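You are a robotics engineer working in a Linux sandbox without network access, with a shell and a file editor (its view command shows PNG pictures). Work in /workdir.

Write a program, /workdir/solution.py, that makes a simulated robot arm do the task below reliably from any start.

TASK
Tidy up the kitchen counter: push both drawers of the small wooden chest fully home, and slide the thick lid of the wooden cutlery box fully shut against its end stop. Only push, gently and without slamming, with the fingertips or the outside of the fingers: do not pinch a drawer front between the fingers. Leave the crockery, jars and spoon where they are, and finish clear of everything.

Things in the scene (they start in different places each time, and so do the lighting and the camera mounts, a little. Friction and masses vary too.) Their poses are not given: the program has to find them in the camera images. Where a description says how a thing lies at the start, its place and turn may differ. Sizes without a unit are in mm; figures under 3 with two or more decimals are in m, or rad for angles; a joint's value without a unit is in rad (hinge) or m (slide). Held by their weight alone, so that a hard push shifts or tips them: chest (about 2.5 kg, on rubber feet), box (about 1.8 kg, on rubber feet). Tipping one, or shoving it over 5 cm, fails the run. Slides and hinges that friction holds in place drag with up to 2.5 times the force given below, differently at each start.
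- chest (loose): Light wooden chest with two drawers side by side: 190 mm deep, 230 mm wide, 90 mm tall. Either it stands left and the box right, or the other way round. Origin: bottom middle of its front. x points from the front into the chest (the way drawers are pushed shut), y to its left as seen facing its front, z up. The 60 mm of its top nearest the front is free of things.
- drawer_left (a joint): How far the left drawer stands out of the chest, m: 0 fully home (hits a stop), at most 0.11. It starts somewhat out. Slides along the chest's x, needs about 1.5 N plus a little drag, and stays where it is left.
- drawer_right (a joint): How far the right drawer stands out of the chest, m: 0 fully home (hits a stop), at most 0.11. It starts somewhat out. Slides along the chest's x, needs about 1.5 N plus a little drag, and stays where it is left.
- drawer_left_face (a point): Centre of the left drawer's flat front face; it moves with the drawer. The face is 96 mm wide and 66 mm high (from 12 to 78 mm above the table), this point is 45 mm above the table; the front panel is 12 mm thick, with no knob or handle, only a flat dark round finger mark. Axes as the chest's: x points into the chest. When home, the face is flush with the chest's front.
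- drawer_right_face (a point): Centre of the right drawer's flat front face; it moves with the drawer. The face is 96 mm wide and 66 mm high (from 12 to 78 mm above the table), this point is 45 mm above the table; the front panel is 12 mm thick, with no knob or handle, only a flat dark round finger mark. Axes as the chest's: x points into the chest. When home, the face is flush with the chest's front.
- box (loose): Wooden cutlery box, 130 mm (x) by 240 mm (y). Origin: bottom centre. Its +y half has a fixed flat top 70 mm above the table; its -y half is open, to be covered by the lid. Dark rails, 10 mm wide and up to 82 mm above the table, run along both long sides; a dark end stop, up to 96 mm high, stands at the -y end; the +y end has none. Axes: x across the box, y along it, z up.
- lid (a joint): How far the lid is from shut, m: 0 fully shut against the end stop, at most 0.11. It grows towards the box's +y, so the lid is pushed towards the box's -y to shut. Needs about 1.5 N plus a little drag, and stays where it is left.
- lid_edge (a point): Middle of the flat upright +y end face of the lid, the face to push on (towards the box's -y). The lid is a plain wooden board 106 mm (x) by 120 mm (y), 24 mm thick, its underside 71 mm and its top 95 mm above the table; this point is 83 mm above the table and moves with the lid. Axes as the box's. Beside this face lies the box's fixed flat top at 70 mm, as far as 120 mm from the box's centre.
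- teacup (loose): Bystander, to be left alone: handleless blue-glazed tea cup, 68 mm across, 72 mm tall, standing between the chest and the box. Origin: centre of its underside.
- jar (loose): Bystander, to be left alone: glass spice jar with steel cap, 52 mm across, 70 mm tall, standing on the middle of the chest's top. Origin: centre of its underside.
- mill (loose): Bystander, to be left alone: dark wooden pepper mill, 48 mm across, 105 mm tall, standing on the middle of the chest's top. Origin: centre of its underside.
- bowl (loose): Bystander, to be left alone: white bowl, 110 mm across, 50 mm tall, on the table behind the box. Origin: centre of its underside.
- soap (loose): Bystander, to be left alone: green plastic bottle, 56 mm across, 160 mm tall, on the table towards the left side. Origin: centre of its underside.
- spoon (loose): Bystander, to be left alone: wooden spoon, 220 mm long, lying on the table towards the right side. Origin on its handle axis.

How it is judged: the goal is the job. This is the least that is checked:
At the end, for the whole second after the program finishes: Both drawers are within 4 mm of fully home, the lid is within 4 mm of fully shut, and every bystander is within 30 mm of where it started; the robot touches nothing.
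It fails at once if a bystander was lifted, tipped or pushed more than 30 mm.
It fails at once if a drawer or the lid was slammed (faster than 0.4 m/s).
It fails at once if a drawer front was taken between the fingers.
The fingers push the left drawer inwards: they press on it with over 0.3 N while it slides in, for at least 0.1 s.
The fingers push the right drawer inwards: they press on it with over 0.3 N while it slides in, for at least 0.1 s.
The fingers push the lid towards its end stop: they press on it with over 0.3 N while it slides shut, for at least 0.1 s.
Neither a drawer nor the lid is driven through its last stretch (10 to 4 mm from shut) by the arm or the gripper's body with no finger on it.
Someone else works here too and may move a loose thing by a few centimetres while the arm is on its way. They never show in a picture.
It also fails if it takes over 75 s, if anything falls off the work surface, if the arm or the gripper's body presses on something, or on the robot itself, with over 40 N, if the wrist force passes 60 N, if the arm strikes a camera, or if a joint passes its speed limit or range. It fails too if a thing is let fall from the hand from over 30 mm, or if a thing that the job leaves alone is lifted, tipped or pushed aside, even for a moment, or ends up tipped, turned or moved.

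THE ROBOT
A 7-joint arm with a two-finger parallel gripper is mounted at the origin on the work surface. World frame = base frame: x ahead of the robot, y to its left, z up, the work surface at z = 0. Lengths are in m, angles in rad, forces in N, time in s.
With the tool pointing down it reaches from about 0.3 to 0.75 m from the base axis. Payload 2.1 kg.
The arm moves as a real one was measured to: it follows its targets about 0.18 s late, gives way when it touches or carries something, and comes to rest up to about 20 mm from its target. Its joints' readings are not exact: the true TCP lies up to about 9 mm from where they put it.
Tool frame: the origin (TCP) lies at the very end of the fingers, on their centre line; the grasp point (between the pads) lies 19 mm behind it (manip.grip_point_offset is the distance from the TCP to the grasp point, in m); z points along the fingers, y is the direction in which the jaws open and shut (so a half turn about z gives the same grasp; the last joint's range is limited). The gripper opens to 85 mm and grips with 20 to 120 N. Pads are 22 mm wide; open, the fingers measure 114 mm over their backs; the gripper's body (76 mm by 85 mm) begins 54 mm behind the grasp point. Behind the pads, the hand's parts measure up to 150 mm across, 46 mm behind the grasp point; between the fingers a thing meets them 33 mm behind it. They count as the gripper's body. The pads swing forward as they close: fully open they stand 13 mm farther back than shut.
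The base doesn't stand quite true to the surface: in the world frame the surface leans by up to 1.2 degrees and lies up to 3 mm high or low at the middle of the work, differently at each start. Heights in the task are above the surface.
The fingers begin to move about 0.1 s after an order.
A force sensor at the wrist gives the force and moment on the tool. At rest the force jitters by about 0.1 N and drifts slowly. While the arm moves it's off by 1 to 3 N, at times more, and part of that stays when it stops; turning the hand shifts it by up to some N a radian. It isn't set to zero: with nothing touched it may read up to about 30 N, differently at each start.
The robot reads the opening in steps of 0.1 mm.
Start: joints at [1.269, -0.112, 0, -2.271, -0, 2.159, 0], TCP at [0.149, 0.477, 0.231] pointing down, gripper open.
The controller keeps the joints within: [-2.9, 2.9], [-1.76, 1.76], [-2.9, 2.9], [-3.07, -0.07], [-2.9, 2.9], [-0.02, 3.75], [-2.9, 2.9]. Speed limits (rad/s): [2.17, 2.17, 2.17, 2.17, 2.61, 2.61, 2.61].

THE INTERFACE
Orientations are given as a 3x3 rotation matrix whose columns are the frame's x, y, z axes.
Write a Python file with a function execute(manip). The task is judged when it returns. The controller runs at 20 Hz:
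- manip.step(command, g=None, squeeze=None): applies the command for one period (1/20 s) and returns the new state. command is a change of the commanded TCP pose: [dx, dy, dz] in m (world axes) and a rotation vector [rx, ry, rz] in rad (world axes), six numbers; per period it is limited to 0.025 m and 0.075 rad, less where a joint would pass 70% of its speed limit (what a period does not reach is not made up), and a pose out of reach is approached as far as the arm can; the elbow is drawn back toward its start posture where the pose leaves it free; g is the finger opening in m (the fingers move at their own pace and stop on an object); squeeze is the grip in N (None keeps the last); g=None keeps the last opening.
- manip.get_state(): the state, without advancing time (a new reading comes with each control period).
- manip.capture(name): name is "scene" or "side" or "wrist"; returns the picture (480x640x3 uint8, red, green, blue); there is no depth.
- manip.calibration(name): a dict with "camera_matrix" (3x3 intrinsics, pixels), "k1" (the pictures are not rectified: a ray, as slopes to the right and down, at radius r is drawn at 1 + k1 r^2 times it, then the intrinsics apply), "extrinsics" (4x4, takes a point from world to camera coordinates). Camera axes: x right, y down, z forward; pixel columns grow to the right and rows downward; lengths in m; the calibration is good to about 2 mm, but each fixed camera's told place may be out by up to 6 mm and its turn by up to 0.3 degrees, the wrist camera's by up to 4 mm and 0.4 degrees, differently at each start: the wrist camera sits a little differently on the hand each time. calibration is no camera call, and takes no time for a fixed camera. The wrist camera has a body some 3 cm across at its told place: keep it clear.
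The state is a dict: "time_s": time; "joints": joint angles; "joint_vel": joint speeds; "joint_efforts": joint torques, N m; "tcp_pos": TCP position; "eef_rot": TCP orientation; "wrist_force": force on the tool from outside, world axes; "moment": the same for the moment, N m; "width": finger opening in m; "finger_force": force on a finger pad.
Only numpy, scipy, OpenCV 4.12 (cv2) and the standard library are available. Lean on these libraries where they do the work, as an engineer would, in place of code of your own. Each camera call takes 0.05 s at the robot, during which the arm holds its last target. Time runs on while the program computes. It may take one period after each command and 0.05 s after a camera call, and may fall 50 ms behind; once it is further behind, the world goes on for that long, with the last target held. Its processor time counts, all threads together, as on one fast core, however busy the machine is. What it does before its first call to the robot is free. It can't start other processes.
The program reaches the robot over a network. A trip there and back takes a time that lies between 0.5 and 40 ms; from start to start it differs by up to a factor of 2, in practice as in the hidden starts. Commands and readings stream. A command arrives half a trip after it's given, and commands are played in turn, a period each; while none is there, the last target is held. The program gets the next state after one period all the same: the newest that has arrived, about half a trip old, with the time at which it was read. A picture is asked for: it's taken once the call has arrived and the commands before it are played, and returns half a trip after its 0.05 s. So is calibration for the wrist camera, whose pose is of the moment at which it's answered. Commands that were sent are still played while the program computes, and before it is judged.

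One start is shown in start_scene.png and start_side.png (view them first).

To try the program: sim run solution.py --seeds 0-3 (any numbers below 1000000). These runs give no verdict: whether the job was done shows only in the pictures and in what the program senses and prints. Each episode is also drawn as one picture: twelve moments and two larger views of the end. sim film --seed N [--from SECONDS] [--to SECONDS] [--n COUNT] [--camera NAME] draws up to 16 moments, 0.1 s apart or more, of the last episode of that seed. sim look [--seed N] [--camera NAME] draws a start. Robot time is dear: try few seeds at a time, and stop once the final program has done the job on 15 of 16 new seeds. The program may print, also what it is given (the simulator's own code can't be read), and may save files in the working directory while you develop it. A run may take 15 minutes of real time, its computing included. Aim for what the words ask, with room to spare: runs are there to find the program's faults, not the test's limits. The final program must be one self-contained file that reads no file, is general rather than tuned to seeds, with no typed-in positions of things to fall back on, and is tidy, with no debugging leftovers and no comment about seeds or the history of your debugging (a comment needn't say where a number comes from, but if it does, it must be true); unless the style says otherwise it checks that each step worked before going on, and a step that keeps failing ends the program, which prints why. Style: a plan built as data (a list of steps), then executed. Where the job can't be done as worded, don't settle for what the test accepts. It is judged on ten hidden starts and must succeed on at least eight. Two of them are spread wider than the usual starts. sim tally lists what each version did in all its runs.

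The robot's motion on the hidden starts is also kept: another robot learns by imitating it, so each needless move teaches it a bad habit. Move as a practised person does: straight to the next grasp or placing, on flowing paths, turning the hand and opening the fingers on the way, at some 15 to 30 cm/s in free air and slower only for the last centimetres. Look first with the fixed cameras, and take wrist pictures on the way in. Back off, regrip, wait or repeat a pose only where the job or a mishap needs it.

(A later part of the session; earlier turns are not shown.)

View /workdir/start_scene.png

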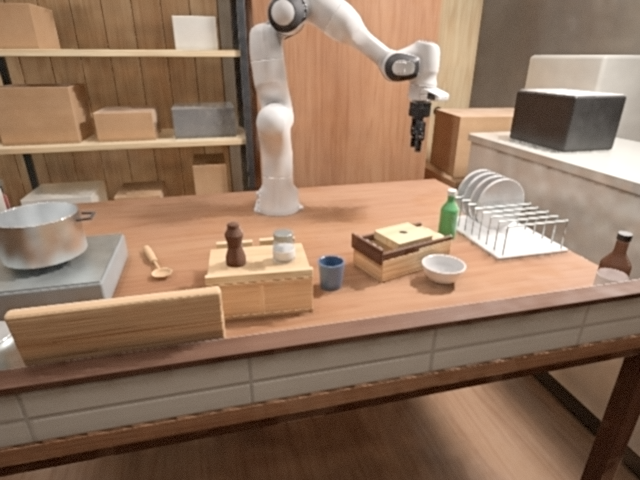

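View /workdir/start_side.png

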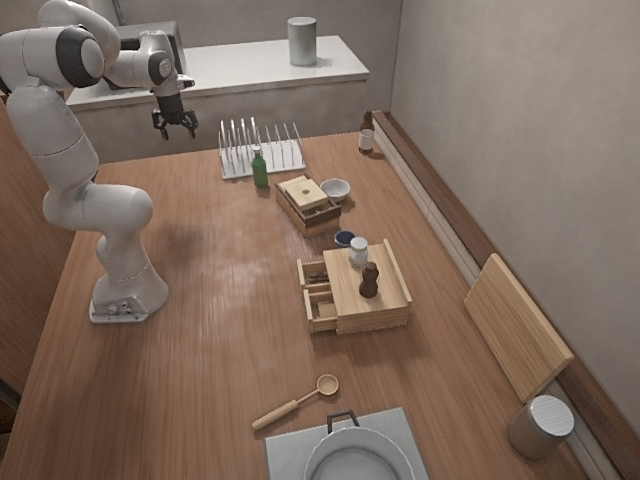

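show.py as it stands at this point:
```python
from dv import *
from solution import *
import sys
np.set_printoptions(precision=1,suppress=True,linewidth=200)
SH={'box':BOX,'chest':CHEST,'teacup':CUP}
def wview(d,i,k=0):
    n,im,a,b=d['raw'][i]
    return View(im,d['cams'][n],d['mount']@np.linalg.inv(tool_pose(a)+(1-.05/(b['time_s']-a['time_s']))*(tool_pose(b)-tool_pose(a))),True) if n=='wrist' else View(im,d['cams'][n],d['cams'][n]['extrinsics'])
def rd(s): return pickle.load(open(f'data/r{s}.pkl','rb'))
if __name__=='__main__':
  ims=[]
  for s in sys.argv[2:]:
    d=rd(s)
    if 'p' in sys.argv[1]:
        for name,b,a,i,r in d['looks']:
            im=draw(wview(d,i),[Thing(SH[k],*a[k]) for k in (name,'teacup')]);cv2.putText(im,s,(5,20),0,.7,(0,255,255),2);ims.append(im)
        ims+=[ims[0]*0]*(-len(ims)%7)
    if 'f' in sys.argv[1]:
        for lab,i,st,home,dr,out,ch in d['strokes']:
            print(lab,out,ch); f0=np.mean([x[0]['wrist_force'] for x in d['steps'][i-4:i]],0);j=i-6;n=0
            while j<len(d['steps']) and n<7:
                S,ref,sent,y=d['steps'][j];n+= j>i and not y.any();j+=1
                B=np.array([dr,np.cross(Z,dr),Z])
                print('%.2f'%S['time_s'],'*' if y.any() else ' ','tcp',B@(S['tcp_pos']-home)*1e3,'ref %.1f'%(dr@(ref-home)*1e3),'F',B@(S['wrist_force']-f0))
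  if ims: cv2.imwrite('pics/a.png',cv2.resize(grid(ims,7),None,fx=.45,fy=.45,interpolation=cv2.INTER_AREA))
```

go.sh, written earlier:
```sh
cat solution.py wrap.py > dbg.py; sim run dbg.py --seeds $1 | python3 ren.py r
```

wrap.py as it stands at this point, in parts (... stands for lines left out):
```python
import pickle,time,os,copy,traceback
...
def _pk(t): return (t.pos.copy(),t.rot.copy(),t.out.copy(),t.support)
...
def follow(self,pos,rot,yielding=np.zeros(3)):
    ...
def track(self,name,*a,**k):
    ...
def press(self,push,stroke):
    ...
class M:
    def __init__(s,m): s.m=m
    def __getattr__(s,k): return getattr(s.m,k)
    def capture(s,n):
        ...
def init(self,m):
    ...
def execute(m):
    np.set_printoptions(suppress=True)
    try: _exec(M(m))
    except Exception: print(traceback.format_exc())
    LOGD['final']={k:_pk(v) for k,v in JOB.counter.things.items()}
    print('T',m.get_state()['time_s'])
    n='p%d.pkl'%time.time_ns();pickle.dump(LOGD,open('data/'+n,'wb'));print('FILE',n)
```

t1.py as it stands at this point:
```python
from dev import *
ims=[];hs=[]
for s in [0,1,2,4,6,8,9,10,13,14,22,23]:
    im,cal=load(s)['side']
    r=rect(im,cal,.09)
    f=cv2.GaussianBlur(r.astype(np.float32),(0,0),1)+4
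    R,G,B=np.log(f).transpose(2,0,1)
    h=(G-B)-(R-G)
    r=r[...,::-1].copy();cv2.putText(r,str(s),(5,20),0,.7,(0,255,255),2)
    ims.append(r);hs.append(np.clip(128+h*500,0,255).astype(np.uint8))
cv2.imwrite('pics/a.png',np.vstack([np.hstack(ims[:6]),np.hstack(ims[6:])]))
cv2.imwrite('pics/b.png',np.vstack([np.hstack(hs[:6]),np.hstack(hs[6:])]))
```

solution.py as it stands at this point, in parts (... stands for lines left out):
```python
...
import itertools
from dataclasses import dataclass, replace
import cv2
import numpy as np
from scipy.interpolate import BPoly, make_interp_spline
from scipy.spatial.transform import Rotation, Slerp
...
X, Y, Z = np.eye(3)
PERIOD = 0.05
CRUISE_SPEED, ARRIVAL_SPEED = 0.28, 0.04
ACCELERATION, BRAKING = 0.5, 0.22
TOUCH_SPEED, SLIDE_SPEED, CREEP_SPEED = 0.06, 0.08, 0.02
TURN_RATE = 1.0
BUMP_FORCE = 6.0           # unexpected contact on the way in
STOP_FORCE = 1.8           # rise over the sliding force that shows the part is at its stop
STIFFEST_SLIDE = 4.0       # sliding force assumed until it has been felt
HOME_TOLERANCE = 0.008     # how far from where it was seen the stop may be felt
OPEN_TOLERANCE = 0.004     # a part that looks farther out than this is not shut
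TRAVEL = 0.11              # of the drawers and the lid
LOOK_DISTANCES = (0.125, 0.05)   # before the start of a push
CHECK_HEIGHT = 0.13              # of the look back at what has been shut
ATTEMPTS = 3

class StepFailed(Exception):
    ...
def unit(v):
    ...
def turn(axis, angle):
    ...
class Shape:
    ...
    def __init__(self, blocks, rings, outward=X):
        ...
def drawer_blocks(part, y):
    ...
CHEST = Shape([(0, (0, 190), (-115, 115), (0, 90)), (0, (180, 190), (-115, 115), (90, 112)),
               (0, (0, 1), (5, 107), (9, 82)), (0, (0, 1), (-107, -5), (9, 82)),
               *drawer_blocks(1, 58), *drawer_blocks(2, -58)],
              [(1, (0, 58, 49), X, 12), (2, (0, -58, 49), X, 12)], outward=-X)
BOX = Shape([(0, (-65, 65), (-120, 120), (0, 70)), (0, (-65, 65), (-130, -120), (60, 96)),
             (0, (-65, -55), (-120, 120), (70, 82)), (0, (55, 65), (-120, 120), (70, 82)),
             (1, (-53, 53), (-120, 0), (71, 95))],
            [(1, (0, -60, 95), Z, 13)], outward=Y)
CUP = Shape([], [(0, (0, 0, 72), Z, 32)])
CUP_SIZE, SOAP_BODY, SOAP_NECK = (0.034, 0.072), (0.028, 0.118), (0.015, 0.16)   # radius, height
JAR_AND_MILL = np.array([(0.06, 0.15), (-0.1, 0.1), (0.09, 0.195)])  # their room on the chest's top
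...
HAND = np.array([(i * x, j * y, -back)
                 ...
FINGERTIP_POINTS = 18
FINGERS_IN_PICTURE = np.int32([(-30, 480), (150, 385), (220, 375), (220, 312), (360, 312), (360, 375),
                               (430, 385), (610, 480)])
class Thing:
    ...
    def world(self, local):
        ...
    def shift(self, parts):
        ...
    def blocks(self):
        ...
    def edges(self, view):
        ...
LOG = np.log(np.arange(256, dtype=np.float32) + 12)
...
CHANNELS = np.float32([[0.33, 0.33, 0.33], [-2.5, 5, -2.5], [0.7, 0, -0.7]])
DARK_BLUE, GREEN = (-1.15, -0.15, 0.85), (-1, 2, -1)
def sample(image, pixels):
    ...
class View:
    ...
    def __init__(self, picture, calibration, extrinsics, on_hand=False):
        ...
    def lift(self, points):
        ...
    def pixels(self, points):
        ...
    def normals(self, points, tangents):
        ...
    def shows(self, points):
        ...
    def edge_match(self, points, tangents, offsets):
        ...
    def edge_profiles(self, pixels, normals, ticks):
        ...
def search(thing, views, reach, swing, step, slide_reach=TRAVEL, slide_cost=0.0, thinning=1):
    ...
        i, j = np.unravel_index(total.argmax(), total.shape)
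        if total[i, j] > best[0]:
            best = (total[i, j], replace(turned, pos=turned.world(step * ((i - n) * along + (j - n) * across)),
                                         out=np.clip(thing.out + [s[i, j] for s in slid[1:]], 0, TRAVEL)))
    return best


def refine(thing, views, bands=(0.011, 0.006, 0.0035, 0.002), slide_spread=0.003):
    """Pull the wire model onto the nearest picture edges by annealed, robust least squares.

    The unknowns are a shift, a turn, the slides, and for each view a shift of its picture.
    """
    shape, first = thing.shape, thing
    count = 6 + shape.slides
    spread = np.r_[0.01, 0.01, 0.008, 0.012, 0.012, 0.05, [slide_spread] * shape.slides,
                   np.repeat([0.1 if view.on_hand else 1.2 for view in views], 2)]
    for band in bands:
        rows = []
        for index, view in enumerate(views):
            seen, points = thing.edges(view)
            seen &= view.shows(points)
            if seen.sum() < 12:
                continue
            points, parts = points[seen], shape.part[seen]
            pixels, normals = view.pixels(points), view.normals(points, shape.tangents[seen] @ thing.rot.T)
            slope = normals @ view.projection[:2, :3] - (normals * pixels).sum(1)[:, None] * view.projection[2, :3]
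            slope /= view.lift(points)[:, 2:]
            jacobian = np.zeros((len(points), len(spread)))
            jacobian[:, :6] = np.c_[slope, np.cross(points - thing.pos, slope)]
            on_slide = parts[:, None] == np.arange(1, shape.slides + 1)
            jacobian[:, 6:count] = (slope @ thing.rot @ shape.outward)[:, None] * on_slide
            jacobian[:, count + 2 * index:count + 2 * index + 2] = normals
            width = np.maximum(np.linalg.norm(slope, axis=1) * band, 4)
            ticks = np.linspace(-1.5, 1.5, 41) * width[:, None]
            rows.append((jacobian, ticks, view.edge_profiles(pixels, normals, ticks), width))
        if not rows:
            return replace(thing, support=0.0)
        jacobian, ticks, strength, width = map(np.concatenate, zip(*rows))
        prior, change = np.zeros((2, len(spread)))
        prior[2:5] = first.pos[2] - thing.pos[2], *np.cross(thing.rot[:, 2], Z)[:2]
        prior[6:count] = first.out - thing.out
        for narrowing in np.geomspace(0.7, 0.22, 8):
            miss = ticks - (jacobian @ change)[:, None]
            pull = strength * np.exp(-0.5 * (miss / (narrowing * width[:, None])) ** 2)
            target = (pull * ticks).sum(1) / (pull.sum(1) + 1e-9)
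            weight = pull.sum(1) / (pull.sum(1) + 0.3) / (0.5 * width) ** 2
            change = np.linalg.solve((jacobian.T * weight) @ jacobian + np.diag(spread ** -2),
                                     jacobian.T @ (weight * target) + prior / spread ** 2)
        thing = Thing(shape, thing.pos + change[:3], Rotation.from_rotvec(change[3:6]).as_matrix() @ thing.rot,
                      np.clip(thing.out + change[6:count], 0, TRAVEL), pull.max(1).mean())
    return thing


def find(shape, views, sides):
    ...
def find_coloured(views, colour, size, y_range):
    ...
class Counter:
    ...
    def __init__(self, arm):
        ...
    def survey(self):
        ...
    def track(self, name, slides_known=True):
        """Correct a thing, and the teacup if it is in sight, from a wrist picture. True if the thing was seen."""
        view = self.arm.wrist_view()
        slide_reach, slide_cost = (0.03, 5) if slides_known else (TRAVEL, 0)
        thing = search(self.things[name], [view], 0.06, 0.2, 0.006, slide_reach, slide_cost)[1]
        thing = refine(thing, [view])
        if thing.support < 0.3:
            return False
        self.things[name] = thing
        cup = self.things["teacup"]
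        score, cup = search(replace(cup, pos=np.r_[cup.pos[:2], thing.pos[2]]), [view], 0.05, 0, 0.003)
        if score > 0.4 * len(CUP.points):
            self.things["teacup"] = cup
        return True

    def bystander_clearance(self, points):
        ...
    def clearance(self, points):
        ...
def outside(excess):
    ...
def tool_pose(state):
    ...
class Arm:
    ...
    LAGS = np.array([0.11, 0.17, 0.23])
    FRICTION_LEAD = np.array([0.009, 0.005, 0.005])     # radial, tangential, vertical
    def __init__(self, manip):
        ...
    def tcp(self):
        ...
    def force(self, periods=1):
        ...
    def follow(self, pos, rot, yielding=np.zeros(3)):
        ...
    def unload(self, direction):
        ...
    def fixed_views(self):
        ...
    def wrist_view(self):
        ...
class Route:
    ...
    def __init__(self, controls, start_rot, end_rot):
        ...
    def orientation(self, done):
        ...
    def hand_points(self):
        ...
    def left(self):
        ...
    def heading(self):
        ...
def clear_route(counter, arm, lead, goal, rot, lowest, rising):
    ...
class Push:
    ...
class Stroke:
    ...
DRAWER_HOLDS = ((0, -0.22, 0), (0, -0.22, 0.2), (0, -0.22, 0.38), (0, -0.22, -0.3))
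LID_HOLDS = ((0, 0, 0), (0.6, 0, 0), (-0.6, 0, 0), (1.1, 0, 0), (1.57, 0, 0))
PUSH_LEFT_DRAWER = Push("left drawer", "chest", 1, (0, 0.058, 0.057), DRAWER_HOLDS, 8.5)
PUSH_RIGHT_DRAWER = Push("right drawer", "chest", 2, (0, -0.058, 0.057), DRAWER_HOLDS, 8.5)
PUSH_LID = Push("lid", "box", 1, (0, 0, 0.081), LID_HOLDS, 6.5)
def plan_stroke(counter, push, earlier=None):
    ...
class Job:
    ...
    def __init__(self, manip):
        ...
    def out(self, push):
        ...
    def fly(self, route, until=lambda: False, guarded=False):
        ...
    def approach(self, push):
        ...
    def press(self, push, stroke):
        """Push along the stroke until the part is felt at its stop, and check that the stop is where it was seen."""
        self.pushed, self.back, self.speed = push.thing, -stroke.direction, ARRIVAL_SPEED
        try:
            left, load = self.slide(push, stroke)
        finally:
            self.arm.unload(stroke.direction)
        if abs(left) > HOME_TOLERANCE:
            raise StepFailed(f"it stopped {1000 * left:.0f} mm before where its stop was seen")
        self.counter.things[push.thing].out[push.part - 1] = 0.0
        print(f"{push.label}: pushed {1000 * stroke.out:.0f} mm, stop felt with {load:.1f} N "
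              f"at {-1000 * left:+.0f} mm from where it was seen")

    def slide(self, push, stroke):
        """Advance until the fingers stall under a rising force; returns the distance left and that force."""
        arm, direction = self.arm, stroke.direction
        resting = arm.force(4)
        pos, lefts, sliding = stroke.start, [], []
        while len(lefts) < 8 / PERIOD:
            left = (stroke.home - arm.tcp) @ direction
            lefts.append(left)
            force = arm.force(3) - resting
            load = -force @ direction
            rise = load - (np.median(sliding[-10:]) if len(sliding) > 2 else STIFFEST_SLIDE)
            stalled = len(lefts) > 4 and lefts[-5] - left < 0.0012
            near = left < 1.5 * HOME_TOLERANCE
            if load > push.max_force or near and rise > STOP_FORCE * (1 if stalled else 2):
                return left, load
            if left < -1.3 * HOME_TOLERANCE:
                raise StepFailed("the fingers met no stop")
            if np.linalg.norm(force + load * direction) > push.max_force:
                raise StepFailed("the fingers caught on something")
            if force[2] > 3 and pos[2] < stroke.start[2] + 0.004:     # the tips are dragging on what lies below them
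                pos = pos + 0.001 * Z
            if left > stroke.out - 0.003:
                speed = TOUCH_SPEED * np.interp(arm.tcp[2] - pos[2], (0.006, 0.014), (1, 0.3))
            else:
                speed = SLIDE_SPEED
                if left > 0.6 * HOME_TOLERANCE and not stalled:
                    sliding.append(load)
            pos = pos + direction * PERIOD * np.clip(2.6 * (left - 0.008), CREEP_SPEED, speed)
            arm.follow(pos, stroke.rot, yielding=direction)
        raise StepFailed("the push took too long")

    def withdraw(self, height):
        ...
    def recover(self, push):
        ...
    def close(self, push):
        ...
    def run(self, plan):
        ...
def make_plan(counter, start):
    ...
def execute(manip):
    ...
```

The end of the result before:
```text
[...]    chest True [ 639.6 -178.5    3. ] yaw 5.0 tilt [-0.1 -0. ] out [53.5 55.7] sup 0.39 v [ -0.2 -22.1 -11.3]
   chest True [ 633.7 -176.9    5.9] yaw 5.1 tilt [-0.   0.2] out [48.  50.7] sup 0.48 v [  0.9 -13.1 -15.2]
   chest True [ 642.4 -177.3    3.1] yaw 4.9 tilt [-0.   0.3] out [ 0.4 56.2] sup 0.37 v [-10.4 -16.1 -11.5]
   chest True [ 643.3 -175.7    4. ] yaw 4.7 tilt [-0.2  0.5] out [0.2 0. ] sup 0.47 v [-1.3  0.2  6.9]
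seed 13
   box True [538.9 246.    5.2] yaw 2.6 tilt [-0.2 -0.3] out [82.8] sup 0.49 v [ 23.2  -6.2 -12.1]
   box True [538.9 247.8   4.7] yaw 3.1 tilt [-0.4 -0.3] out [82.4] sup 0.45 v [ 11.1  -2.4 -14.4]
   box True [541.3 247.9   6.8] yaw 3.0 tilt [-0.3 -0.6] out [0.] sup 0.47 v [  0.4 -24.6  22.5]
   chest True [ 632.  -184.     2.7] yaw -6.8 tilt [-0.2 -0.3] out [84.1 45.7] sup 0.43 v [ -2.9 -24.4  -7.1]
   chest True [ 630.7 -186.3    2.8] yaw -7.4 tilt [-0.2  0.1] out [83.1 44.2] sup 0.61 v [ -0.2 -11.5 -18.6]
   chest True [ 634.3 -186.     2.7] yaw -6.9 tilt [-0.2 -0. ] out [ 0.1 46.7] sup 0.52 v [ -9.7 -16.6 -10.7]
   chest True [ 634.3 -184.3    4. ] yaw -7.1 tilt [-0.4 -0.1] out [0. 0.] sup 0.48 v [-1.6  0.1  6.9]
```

```bash
cd /workdir; cat > t12.py <<'E'
from show import *
rng=np.random.default_rng(0)
good=[];bad=[]
for s in sys.argv[1:]:
    d=rd(s);out=[]
    for name,b,af,i,r in d['looks']:
        v=wview(d,i);t=Thing(SH[name],b[name][0],b[name][1],np.maximum(b[name][2],0))
        def tr(t):
            sc,t=search(t,[v],.06,.2,.006,.03,5);return sc,refine(t,[v])
        sc0,ref=tr(t);n=0
        for k in range(12):
            a=rng.uniform(0,6.3);p=replace(t,pos=t.pos+rng.uniform(.02,.045)*np.array([np.cos(a),np.sin(a),0]),rot=turn(Z,rng.uniform(-.15,.15))@t.rot)
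            sc,e=tr(p)
            f=lambda t:t.world(t.out[:,None]*t.shape.outward)
            err=np.linalg.norm(f(e)-f(ref),axis=1).max();err2=np.linalg.norm(e.pos-ref.pos)
            ok=err<.008 and err2<.011;n+=ok;(good if ok else bad).append((e.support,sc,err*1e3,err2*1e3))
        out.append('%s %d/12 (%.0f %.2f)'%(name,n,sc0,ref.support))
    print(s,*out)
np.set_printoptions(precision=2)
print(np.percentile(good,[0,5,50,95],axis=0));print(np.array(bad))
E
OMP_NUM_THREADS=1 python3 t12.py 0 2 9 13
```

```text
0 chest 12/12 (28 0.48) chest 12/12 (29 0.55) chest 12/12 (37 0.48) chest 12/12 (50 0.47) box 11/12 (44 0.47) box 12/12 (44 0.49) box 12/12 (68 0.53)
2 chest 12/12 (41 0.50) chest 12/12 (33 0.59) chest 12/12 (49 0.35) chest 12/12 (51 0.31) box 12/12 (32 0.35) box 9/12 (50 0.42) box 12/12 (86 0.53)
9 box 12/12 (41 0.41) box 12/12 (47 0.44) box 12/12 (83 0.33) chest 11/12 (41 0.39) chest 12/12 (21 0.48) chest 12/12 (47 0.37) chest 12/12 (70 0.47)
13 box 12/12 (50 0.49) box 12/12 (49 0.45) box 12/12 (99 0.47) chest 12/12 (37 0.43) chest 12/12 (26 0.61) chest 12/12 (45 0.52) chest 12/12 (57 0.48)
[[ 0.3  19.71  0.01  0.01]
 [ 0.32 25.13  0.02  0.02]
 [ 0.48 44.67  0.09  0.08]
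 [ 0.59 81.74  0.84  0.63]]
[[  0.42  42.15   9.12   0.64]
 [  0.19  48.49  75.45  75.74]
 [  0.19  48.03  75.61  76.05]
 [  0.18  48.51  75.63  76.18]
 [  0.23  40.03 114.74 113.89]]
```

```bash
cd /workdir; python3 - <<'E'
s=open('solution.py').read()
def rep(a,b):
    global s
    assert a in s,a
    s=s.replace(a,b)
rep('''        thing = search(self.things[name], [view], 0.06, 0.2, 0.006, slide_reach, slide_cost)[1]
        thing = refine(thing, [view])
        if thing.support < 0.3:
            return False
''','''        for reach in (0.06, 0.024):
            thing = refine(search(self.things[name], [view], reach, 0.2, 0.006, slide_reach, slide_cost)[1], [view])
            if thing.support > 0.27:
                break
        else:
            return False
''')
rep("HOME_TOLERANCE = 0.008     # how far from where it was seen the stop may be felt","STOP_EARLY, STOP_LATE = 0.010, 0.016   # how far before and beyond where it was seen the stop may be felt")
rep("if abs(left) > HOME_TOLERANCE:","if left > STOP_EARLY:")
rep("left < 1.5 * HOME_TOLERANCE","left < 1.5 * STOP_EARLY")
rep("left < -1.3 * HOME_TOLERANCE","left < -STOP_LATE")
rep("left > 0.6 * HOME_TOLERANCE","left > 0.5 * STOP_EARLY")
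rep("slide_spread=0.003","slide_spread=0.002")
open('solution.py','w').write(s)
s=open('wrap.py').read()
s=s.replace("    print('T',","    for _ in range(4): m.step(np.zeros(6))\n    for n in ('scene','side'): M(m).capture(n)\n    print('T',")
open('wrap.py','w').write(s)
E
cat > diff.py <<'E'
from show import *
ims=[]
for s in sys.argv[1:]:
    d=rd(s);a,b=[r[1][170:370,130:530] for r in d['raw'] if r[0]=='scene'][::max(1,sum(r[0]=='scene' for r in d['raw'])-1)]
    g=lambda x:cv2.cvtColor(x,cv2.COLOR_RGB2GRAY)
    im=cv2.resize(np.dstack([g(a),g(a),g(b)]),None,fx=1.6,fy=1.6,interpolation=cv2.INTER_CUBIC);cv2.putText(im,s,(5,20),0,.7,(0,255,255),2);ims.append(im)
cv2.imwrite('pics/b.png',grid(ims,3))
E
sh go.sh 3,4,7,8,15,19,20,22 | cut -c1-170; python3 show.py p 3 4 7 8 15 19 20 22; python3 diff.py 3 4 7 8 15 19 20 22
```

View /workdir/pics/a.png

View /workdir/pics/b.png

```text
seed 3: ran (16.18 s, 0.43 s of it while the program computed)
  peaks (forces smoothed over 0.04 s; joint_speed as a share of its limit): {'wrist_N': 8.71, 'joint_speed': 0.42}
  printed:
     look 2.67 cpu 101 box True tcp [599. 308. 183.] pos [660.  176.9   6.4] d [ 9.3 -5.   8.9] yaw -14.5 [64.6] sup 0.40 cup d [0. 0. 0.] 0.00
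     look 3.08 cpu 46 box True tcp [666. 285. 131.] pos [655.9 180.3   7.7] d [-4.1  3.4  1.3] yaw -14.2 [64.8] sup 0.42 cup d [0. 0. 0.] 0.00
    lid: pushed 65 mm, stop felt with 6.1 N at +3 mm from where it was seen
     look 6.64 cpu 51 box True tcp [655. 188. 156.] pos [659.9 179.2   8.5] d [ 4.  -1.1  0.8] yaw -14.5 [0.] sup 0.46 cup d [0. 0. 0.] 0.00
     look 7.50 cpu 116 chest True tcp [558. -30. 161.] pos [ 616.5 -147.8    3.4] d [ 6.4 -6.6  7. ] yaw 1.0 [35.3 50.9] sup 0.47 cup d [0. 3. 3.] 0.00
     look 7.87 cpu 84 chest True tcp [538. -76. 118.] pos [ 617.6 -148.     3.3] d [ 1.1 -0.2 -0.1] yaw 0.4 [35.5 51.5] sup 0.48 cup d [ 3.  0. -0.] 0.00
    left drawer: pushed 35 mm, stop felt with 6.0 N at -1 mm from where it was seen
     look 10.98 cpu 71 chest True tcp [ 532. -186.  110.] pos [ 620.  -149.     3.1] d [ 2.3 -1.1 -0.2] yaw 0.3 [ 0.6 52.5] sup 0.49 cup d [0. 0. 0.] 0.00
    right drawer: pushed 52 mm, stop felt with 5.4 N at -1 mm from where it was seen
     look 14.50 cpu 84 chest True tcp [ 579. -207.  155.] pos [ 621.3 -147.8    2.8] d [ 1.3  1.2 -0.4] yaw 0.3 [0. 0.] sup 0.52 cup d [0. 0. 0.] 0.00
    last seen: lid 0.0 mm out, left drawer 0.0 mm out, right drawer 0.0 mm out
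    done: both drawers and the lid are shut
    T 14.8833
seed 4: ran (16.23 s, 0.38 s of it while the program computed)
  peaks (forces smoothed over 0.04 s; joint_speed as a share of its limit): {'wrist_N': 7.63, 'joint_speed': 0.45}
  printed:
     look 2.27 cpu 59 chest True tcp [417. 255. 178.] pos [556.2 148.8   3.2] d [14.8 -0.3  1.5] yaw -11.2 [59.1 78.7] sup 0.53 cup d [0. 0. 0.] 0.00
     look 2.62 cpu 117 chest True tcp [456. 224. 113.] pos [555.5 149.8   1.9] d [-0.7  1.  -1.4] yaw -10.8 [58.5 78.5] sup 0.53 cup d [0. 0. 0.] 0.00
    left drawer: pushed 59 mm, stop felt with 6.4 N at -1 mm from where it was seen
     look 6.34 cpu 56 chest True tcp [425. 115. 108.] pos [558.1 148.8   4.4] d [ 2.6 -1.   2.5] yaw -11.3 [ 0.  79.2] sup 0.49 cup d [0. 0. 0.] 0.00
    right drawer: pushed 79 mm, stop felt with 4.1 N at -0 mm from where it was seen
     look 9.86 cpu 89 chest True tcp [513.  51. 171.] pos [562.2 148.1   0.7] d [ 4.1 -0.7 -3.7] yaw -10.5 [0. 0.] sup 0.48 cup d [0. 0. 0.] 0.00
     look 10.27 cpu 51 box True tcp [533. -58. 196.] pos [ 535.9 -228.4    4.8] d [ 9.7 -6.7 -0.2] yaw -18.3 [63.2] sup 0.41 cup d [0. 0. 0.] 0.00
     look 10.68 cpu 49 box True tcp [ 556. -119.  137.] pos [ 537.2 -226.5    3.7] d [ 1.3  1.9 -1.1] yaw -17.9 [63.1] sup 0.43 cup d [12. -9.  4.] 0.00
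    lid: pushed 63 mm, stop felt with 3.6 N at +1 mm from where it was seen
     look 14.55 cpu 81 box True tcp [ 547. -184.  157.] pos [ 537.5 -227.7    5.1] d [ 0.3 -1.1  1.4] yaw -18.0 [0.2] sup 0.45 cup d [ 0. -3.  1.] 0.00
    last seen: left drawer 0.0 mm out, right drawer 0.0 mm out, lid 0.2 mm out
    done: both drawers and the lid are shut
    T 14.9333
seed 7: ran (15.54 s, 0.41 s of it while the program computed)
  peaks (forces smoothed over 0.04 s; joint_speed as a share of its limit): {'wrist_N': 7.19, 'joint_speed': 0.41}
  printed:
     look 2.23 cpu 109 box True tcp [514. 427. 191.] pos [618.2 321.4  10. ] d [19.4 -9.4  5.6] yaw 5.8 [48.3] sup 0.42 cup d [0. 0. 0.] 0.00
     look 2.65 cpu 78 box True tcp [586. 415. 136.] pos [615.6 322.8  10.6] d [-2.6  1.4  0.5] yaw 6.3 [49.4] sup 0.47 cup d [0. 0. 0.] 0.00
    lid: pushed 49 mm, stop felt with 4.3 N at +1 mm from where it was seen
     look 5.87 cpu 104 box True tcp [602. 322. 158.] pos [616.3 321.8  15.8] d [ 0.7 -1.   5.2] yaw 5.8 [0.] sup 0.53 cup d [0. 0. 0.] 0.00
     look 7.03 cpu 129 chest True tcp [508.  16. 159.] pos [ 590.9 -118.9    4.3] d [12.9 -8.3  4.4] yaw -7.0 [54.8 45.6] sup 0.43 cup d [12. -9.  4.] 0.00
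     look 7.40 cpu 52 chest True tcp [500. -30. 118.] pos [ 591.4 -118.8    5.1] d [0.5 0.2 0.8] yaw -7.9 [54.8 46. ] sup 0.49 cup d [0. 0. 1.] 0.00
    left drawer: pushed 55 mm, stop felt with 5.6 N at -2 mm from where it was seen
     look 10.61 cpu 86 chest True tcp [ 503. -144.  110.] pos [ 594.9 -119.6    5.8] d [ 3.4 -0.8  0.8] yaw -7.8 [ 0.  47.9] sup 0.50 cup d [0. 0. 0.] 0.00
    right drawer: pushed 48 mm, stop felt with 5.3 N at -2 mm from where it was seen
     look 13.87 cpu 90 chest True tcp [ 545. -171.  152.] pos [ 595.4 -119.3    4.5] d [ 0.5  0.4 -1.3] yaw -7.7 [0. 0.] sup 0.48 cup d [0. 0. 0.] 0.00
    last seen: lid 0.0 mm out, left drawer 0.0 mm out, right drawer 0.0 mm out
    done: both drawers and the lid are shut
    T 14.2417
seed 8: ran (16.06 s, 0.4 s of it while the program computed)
  peaks (forces smoothed over 0.04 s; joint_speed as a share of its limit): {'wrist_N': 7.46, 'joint_speed': 0.32}
  printed:
     look 2.08 cpu 112 chest True tcp [441. 356. 169.] pos [593.3 296.    0. ] d [10.4 -0.4  4.5] yaw 4.0 [51.9 38.5] sup 0.49 cup d [0. 0. 0.] 0.00
     look 2.45 cpu 113 chest True tcp [488. 343. 109.] pos [589.7 298.9   3.4] d [-3.6  2.9  3.4] yaw 4.6 [51.8 38.7] sup 0.60 cup d [0. 0. 0.] 0.00
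    left drawer: pushed 52 mm, stop felt with 5.9 N at +1 mm from where it was seen
     look 5.86 cpu 56 chest True tcp [519. 250. 104.] pos [592.7 297.7   4.8] d [ 3.  -1.2  1.4] yaw 3.1 [ 0.  39.7] sup 0.33 cup d [0. 0. 0.] 0.00
    right drawer: pushed 40 mm, stop felt with 5.6 N at +3 mm from where it was seen
     look 9.22 cpu 61 chest True tcp [569. 163. 162.] pos [599.7 296.6   7.2] d [ 7.  -1.   2.4] yaw 4.6 [0. 0.] sup 0.36 cup d [0. 0. 0.] 0.00
     look 10.24 cpu 71 box True tcp [ 610. -102.  172.] pos [ 615.7 -274.8    4.6] d [ 5.1 -6.5 11.1] yaw -11.2 [51.9] sup 0.36 cup d [0. 0. 0.] 0.00
     look 10.60 cpu 80 box True tcp [ 621. -166.  131.] pos [ 616.6 -274.9    4.2] d [ 0.9 -0.  -0.4] yaw -11.2 [49.5] sup 0.45 cup d [0. 0. 0.] 0.00
    lid: pushed 49 mm, stop felt with 6.2 N at -0 mm from where it was seen
     look 14.37 cpu 82 box True tcp [ 623. -231.  157.] pos [ 617.6 -274.7    5.9] d [1.  0.1 1.7] yaw -11.2 [0.] sup 0.52 cup d [0. 0. 0.] 0.00
    last seen: left drawer 0.0 mm out, right drawer 0.0 mm out, lid 0.0 mm out
    done: both drawers and the lid are shut
    T 14.7583
seed 15: ran (18.7 s, 0.43 s of it while the program computed)
  peaks (forces smoothed over 0.04 s; joint_speed as a share of its limit): {'wrist_N': 7.71, 'joint_speed': 0.44}
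  printed:
     look 2.19 cpu 120 chest True tcp [427. 231. 172.] pos [582.5 108.1   0.2] d [ 13.1 -12.1   6. ] yaw -12.7 [82.3 72.9] sup 0.32 cup d [0. 0. 0.] 0.00
     look 2.56 cpu 105 chest True tcp [461. 197. 108.] pos [579.9 110.1   2.4] d [-2.6  2.   2.2] yaw -12.7 [82.9 72.3] sup 0.49 cup d [0. 0. 0.] 0.00
    left drawer: pushed 83 mm, stop felt with 5.6 N at -3 mm from where it was seen
     look 6.28 cpu 130 chest False tcp [457.  79. 116.] pos [579.9 110.1   2.4] d [0. 0. 0.] yaw -12.7 [ 0.  72.3] sup 0.49 cup d [0. 0. 0.] 0.00
    right drawer, attempt 1: the wrist camera did not find the chest
     look 7.60 cpu 101 chest True tcp [465.  81. 227.] pos [584.9 110.5   9.4] d [5.  0.3 7. ] yaw -12.4 [ 0.  72.8] sup 0.35 cup d [0. 0. 0.] 0.00
     look 8.17 cpu 100 chest True tcp [463.  77. 206.] pos [585.2 110.3   7.8] d [ 0.3 -0.2 -1.6] yaw -12.4 [ 0.  73.1] sup 0.31 cup d [0. 0. 0.] 0.00
     look 8.68 cpu 88 chest True tcp [465.  76. 122.] pos [583.3 111.4   6.4] d [-1.8  1.1 -1.4] yaw -12.4 [ 0.8 74.2] sup 0.30 cup d [0. 0. 0.] 0.00
    right drawer: pushed 74 mm, stop felt with 6.3 N at -2 mm from where it was seen
     look 12.10 cpu 138 chest False tcp [532.  10. 177.] pos [583.3 111.4   6.4] d [0. 0. 0.] yaw -12.4 [0.8 0. ] sup 0.30 cup d [0. 0. 0.] 0.00
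     look 12.52 cpu 148 box False tcp [545. -99. 190.] pos [ 528.7 -275.5  -10.7] d [0. 0. 0.] yaw -15.7 [85.3] sup 0.45 cup d [0. 0. 0.] 0.00
     look 12.93 cpu 50 box True tcp [ 558. -153.  122.] pos [ 535.1 -288.5   -1.6] d [  6.3 -13.    9.1] yaw -17.3 [84.3] sup 0.38 cup d [0. 0. 0.] 0.00
    lid: pushed 84 mm, stop felt with 4.2 N at -2 mm from where it was seen
     look 17.00 cpu 80 box True tcp [ 548. -244.  156.] pos [ 536.6 -289.2    0.9] d [ 1.5 -0.7  2.5] yaw -17.7 [0.] sup 0.46 cup d [0. 0. 0.] 0.00
    last seen: left drawer 0.8 mm out, right drawer 0.0 mm out, lid 0.0 mm out
    done: both drawers and the lid are shut
    T 17.3917
seed 19: ran (19.55 s, 0.61 s of it while the program computed)
  peaks (forces smoothed over 0.04 s; joint_speed as a share of its limit): {'wrist_N': 10.64, 'joint_speed': 0.47}
  printed:
     look 2.49 cpu 96 box False tcp [513. 367. 189.] pos [587.3 249.2   4.4] d [0. 0. 0.] yaw 2.9 [61.4] sup 0.49 cup d [0. 0. 0.] 0.00
     look 2.85 cpu 60 box True tcp [571. 350. 139.] pos [597.9 246.    4.9] d [10.6 -3.2  0.5] yaw 0.9 [60.2] sup 0.31 cup d [0. 0. 0.] 0.00
    lid: pushed 60 mm, stop felt with 4.1 N at -1 mm from where it was seen
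     look 6.27 cpu 73 box True tcp [573. 238. 162.] pos [598.8 243.2  12.1] d [ 0.8 -2.8  7.2] yaw -0.1 [0.3] sup 0.33 cup d [0. 0. 0.] 0.00
     look 7.53 cpu 97 chest False tcp [396. -62. 159.] pos [ 470.3 -201.2   -0.9] d [0. 0. 0.] yaw -9.5 [78.9 80.3] sup 0.38 cup d [0. 0. 0.] 0.00
     look 7.89 cpu 90 chest True tcp [ 369. -107.  117.] pos [ 474.6 -213.5   -2.2] d [  4.4 -12.3  -1.3] yaw -12.6 [78.9 80.2] sup 0.29 cup d [0. 0. 0.] 0.00
    left drawer: pushed 79 mm, stop felt with 6.2 N at -1 mm from where it was seen
     look 11.76 cpu 80 chest False tcp [ 347. -232.  113.] pos [ 474.6 -213.5   -2.2] d [0. 0. 0.] yaw -12.6 [ 0.  80.2] sup 0.29 cup d [0. 0. 0.] 0.00
    right drawer, attempt 1: the wrist camera did not find the chest
     look 13.03 cpu 115 chest True tcp [ 353. -242.  225.] pos [ 480.1 -214.7    2.1] d [ 5.4 -1.1  4.4] yaw -12.1 [ 0.  81.4] sup 0.43 cup d [0. 0. 0.] 0.00
     look 13.58 cpu 69 chest True tcp [ 351. -246.  195.] pos [ 480.5 -214.7   -2.6] d [ 0.5 -0.  -4.8] yaw -12.2 [ 0.  81.3] sup 0.32 cup d [0. 0. 0.] 0.00
     look 14.05 cpu 121 chest True tcp [ 353. -244.  109.] pos [ 481.3 -212.8   -2. ] d [0.8 1.9 0.6] yaw -12.0 [ 0.8 82.7] sup 0.32 cup d [0. 0. 0.] 0.00
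    right drawer: pushed 83 mm, stop felt with 5.2 N at -4 mm from where it was seen
     look 17.87 cpu 120 chest True tcp [ 424. -261.  154.] pos [ 480.3 -211.     1. ] d [-1.   1.9  3. ] yaw -12.1 [0. 0.] sup 0.48 cup d [0. 0. 0.] 0.00
    last seen: lid 0.3 mm out, left drawer 0.0 mm out, right drawer 0.0 mm out
    done: both drawers and the lid are shut
    T 18.25
seed 20: ran (15.87 s, 0.39 s of it while the program computed)
  peaks (forces smoothed over 0.04 s; joint_speed as a share of its limit): {'wrist_N': 6.96, 'joint_speed': 0.4}
  printed:
     look 2.38 cpu 102 box True tcp [489. 246. 188.] pos [547.  119.9   3.4] d [9.3 0.6 6.8] yaw -10.1 [48.] sup 0.38 cup d [0. 0. 0.] 0.00
     look 2.79 cpu 48 box True tcp [548. 210. 131.] pos [545.6 120.4   4.7] d [-1.4  0.5  1.4] yaw -10.6 [49.8] sup 0.45 cup d [0. 0. 0.] 0.00
    lid: pushed 50 mm, stop felt with 4.2 N at +3 mm from where it was seen
     look 6.11 cpu 79 box True tcp [551. 117. 167.] pos [548.4 119.    5.3] d [ 2.8 -1.4  0.5] yaw -10.9 [0.] sup 0.44 cup d [0. 0. 0.] 0.00
     look 6.88 cpu 89 chest True tcp [537. -88. 169.] pos [ 628.3 -195.2   10.6] d [ 8.2 -5.   8.6] yaw -0.6 [53.9 64.8] sup 0.46 cup d [ 3.  3. 11.] 0.00
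     look 7.24 cpu 68 chest True tcp [ 534. -141.  115.] pos [ 627.9 -194.1   10.6] d [-0.4  1.1  0. ] yaw 0.2 [53.1 65.4] sup 0.47 cup d [ 0. -3.  0.] 0.00
    left drawer: pushed 53 mm, stop felt with 5.8 N at +0 mm from where it was seen
     look 10.56 cpu 117 chest True tcp [ 535. -226.  118.] pos [ 630.7 -195.7   10.5] d [ 2.8 -1.6 -0.1] yaw -1.2 [ 1. 66.] sup 0.51 cup d [0. 0. 0.] 0.00
    right drawer: pushed 66 mm, stop felt with 4.8 N at -2 mm from where it was seen
     look 14.18 cpu 105 chest True tcp [ 588. -252.  154.] pos [ 631.4 -195.4    9.5] d [ 0.7  0.3 -1. ] yaw -1.0 [0.5 0. ] sup 0.50 cup d [0. 0. 0.] 0.00
    last seen: lid 0.0 mm out, left drawer 0.5 mm out, right drawer 0.0 mm out
    done: both drawers and the lid are shut
    T 14.5667
seed 22: ran (15.22 s, 0.56 s of it while the program computed)
  peaks (forces smoothed over 0.04 s; joint_speed as a share of its limit): {'wrist_N': 7.51, 'joint_speed': 0.33}
  printed:
     look 2.19 cpu 47 box True tcp [425. 334. 193.] pos [528.8 234.3   0.6] d [12.  -1.1  3.7] yaw 21.5 [37.2] sup 0.44 cup d [0. 0. 0.] 0.00
     look 2.60 cpu 71 box True tcp [487. 307. 131.] pos [529.5 233.8   0.1] d [ 0.7 -0.5 -0.5] yaw 21.4 [36.8] sup 0.48 cup d [0. 0. 0.] 0.00
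    lid: pushed 37 mm, stop felt with 3.3 N at +3 mm from where it was seen
     look 5.82 cpu 56 box True tcp [528. 229. 164.] pos [531.5 232.9   0.7] d [ 2.1 -0.9  0.6] yaw 21.2 [0.1] sup 0.47 cup d [0. 0. 0.] 0.00
     look 6.63 cpu 114 chest True tcp [591.  20. 164.] pos [710.5 -90.2   2.4] d [11.9 -7.4  5.7] yaw 2.5 [59.9 63.5] sup 0.45 cup d [ 9. -3.  2.] 0.00
     look 7.00 cpu 126 chest True tcp [604. -29. 108.] pos [710.9 -89.9   3.6] d [0.5 0.3 1.2] yaw 2.7 [60.1 63.6] sup 0.52 cup d [ 0. -3.  1.] 0.00
    left drawer: pushed 60 mm, stop felt with 5.1 N at -2 mm from where it was seen
     look 10.27 cpu 109 chest True tcp [ 607. -150.  118.] pos [715.  -90.2   3.3] d [ 4.1 -0.3 -0.3] yaw 2.2 [ 0.  63.7] sup 0.51 cup d [0. 0. 0.] 0.00
    right drawer: pushed 64 mm, stop felt with 4.6 N at -5 mm from where it was seen
     look 13.53 cpu 81 chest True tcp [ 673. -149.  156.] pos [714.2 -90.4   0.6] d [-0.8 -0.1 -2.7] yaw 2.3 [0. 0.] sup 0.47 cup d [0. 0. 0.] 0.00
    last seen: lid 0.1 mm out, left drawer 0.0 mm out, right drawer 0.0 mm out
    done: both drawers and the lid are shut
    T 13.9167
seed 3 drawn, picture: /workdir/pics/film_41_3.png
seed 4 drawn, picture: /workdir/pics/film_41_4.png
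seed 7 drawn, picture: /workdir/pics/film_41_7.png
seed 8 drawn, picture: /workdir/pics/film_41_8.png
seed 15 drawn, picture: /workdir/pics/film_41_15.png
seed 19 drawn, picture: /workdir/pics/film_41_19.png
seed 20 drawn, picture: /workdir/pics/film_41_20.png
seed 22 drawn, picture: /workdir/pics/film_41_22.png
8 run
```

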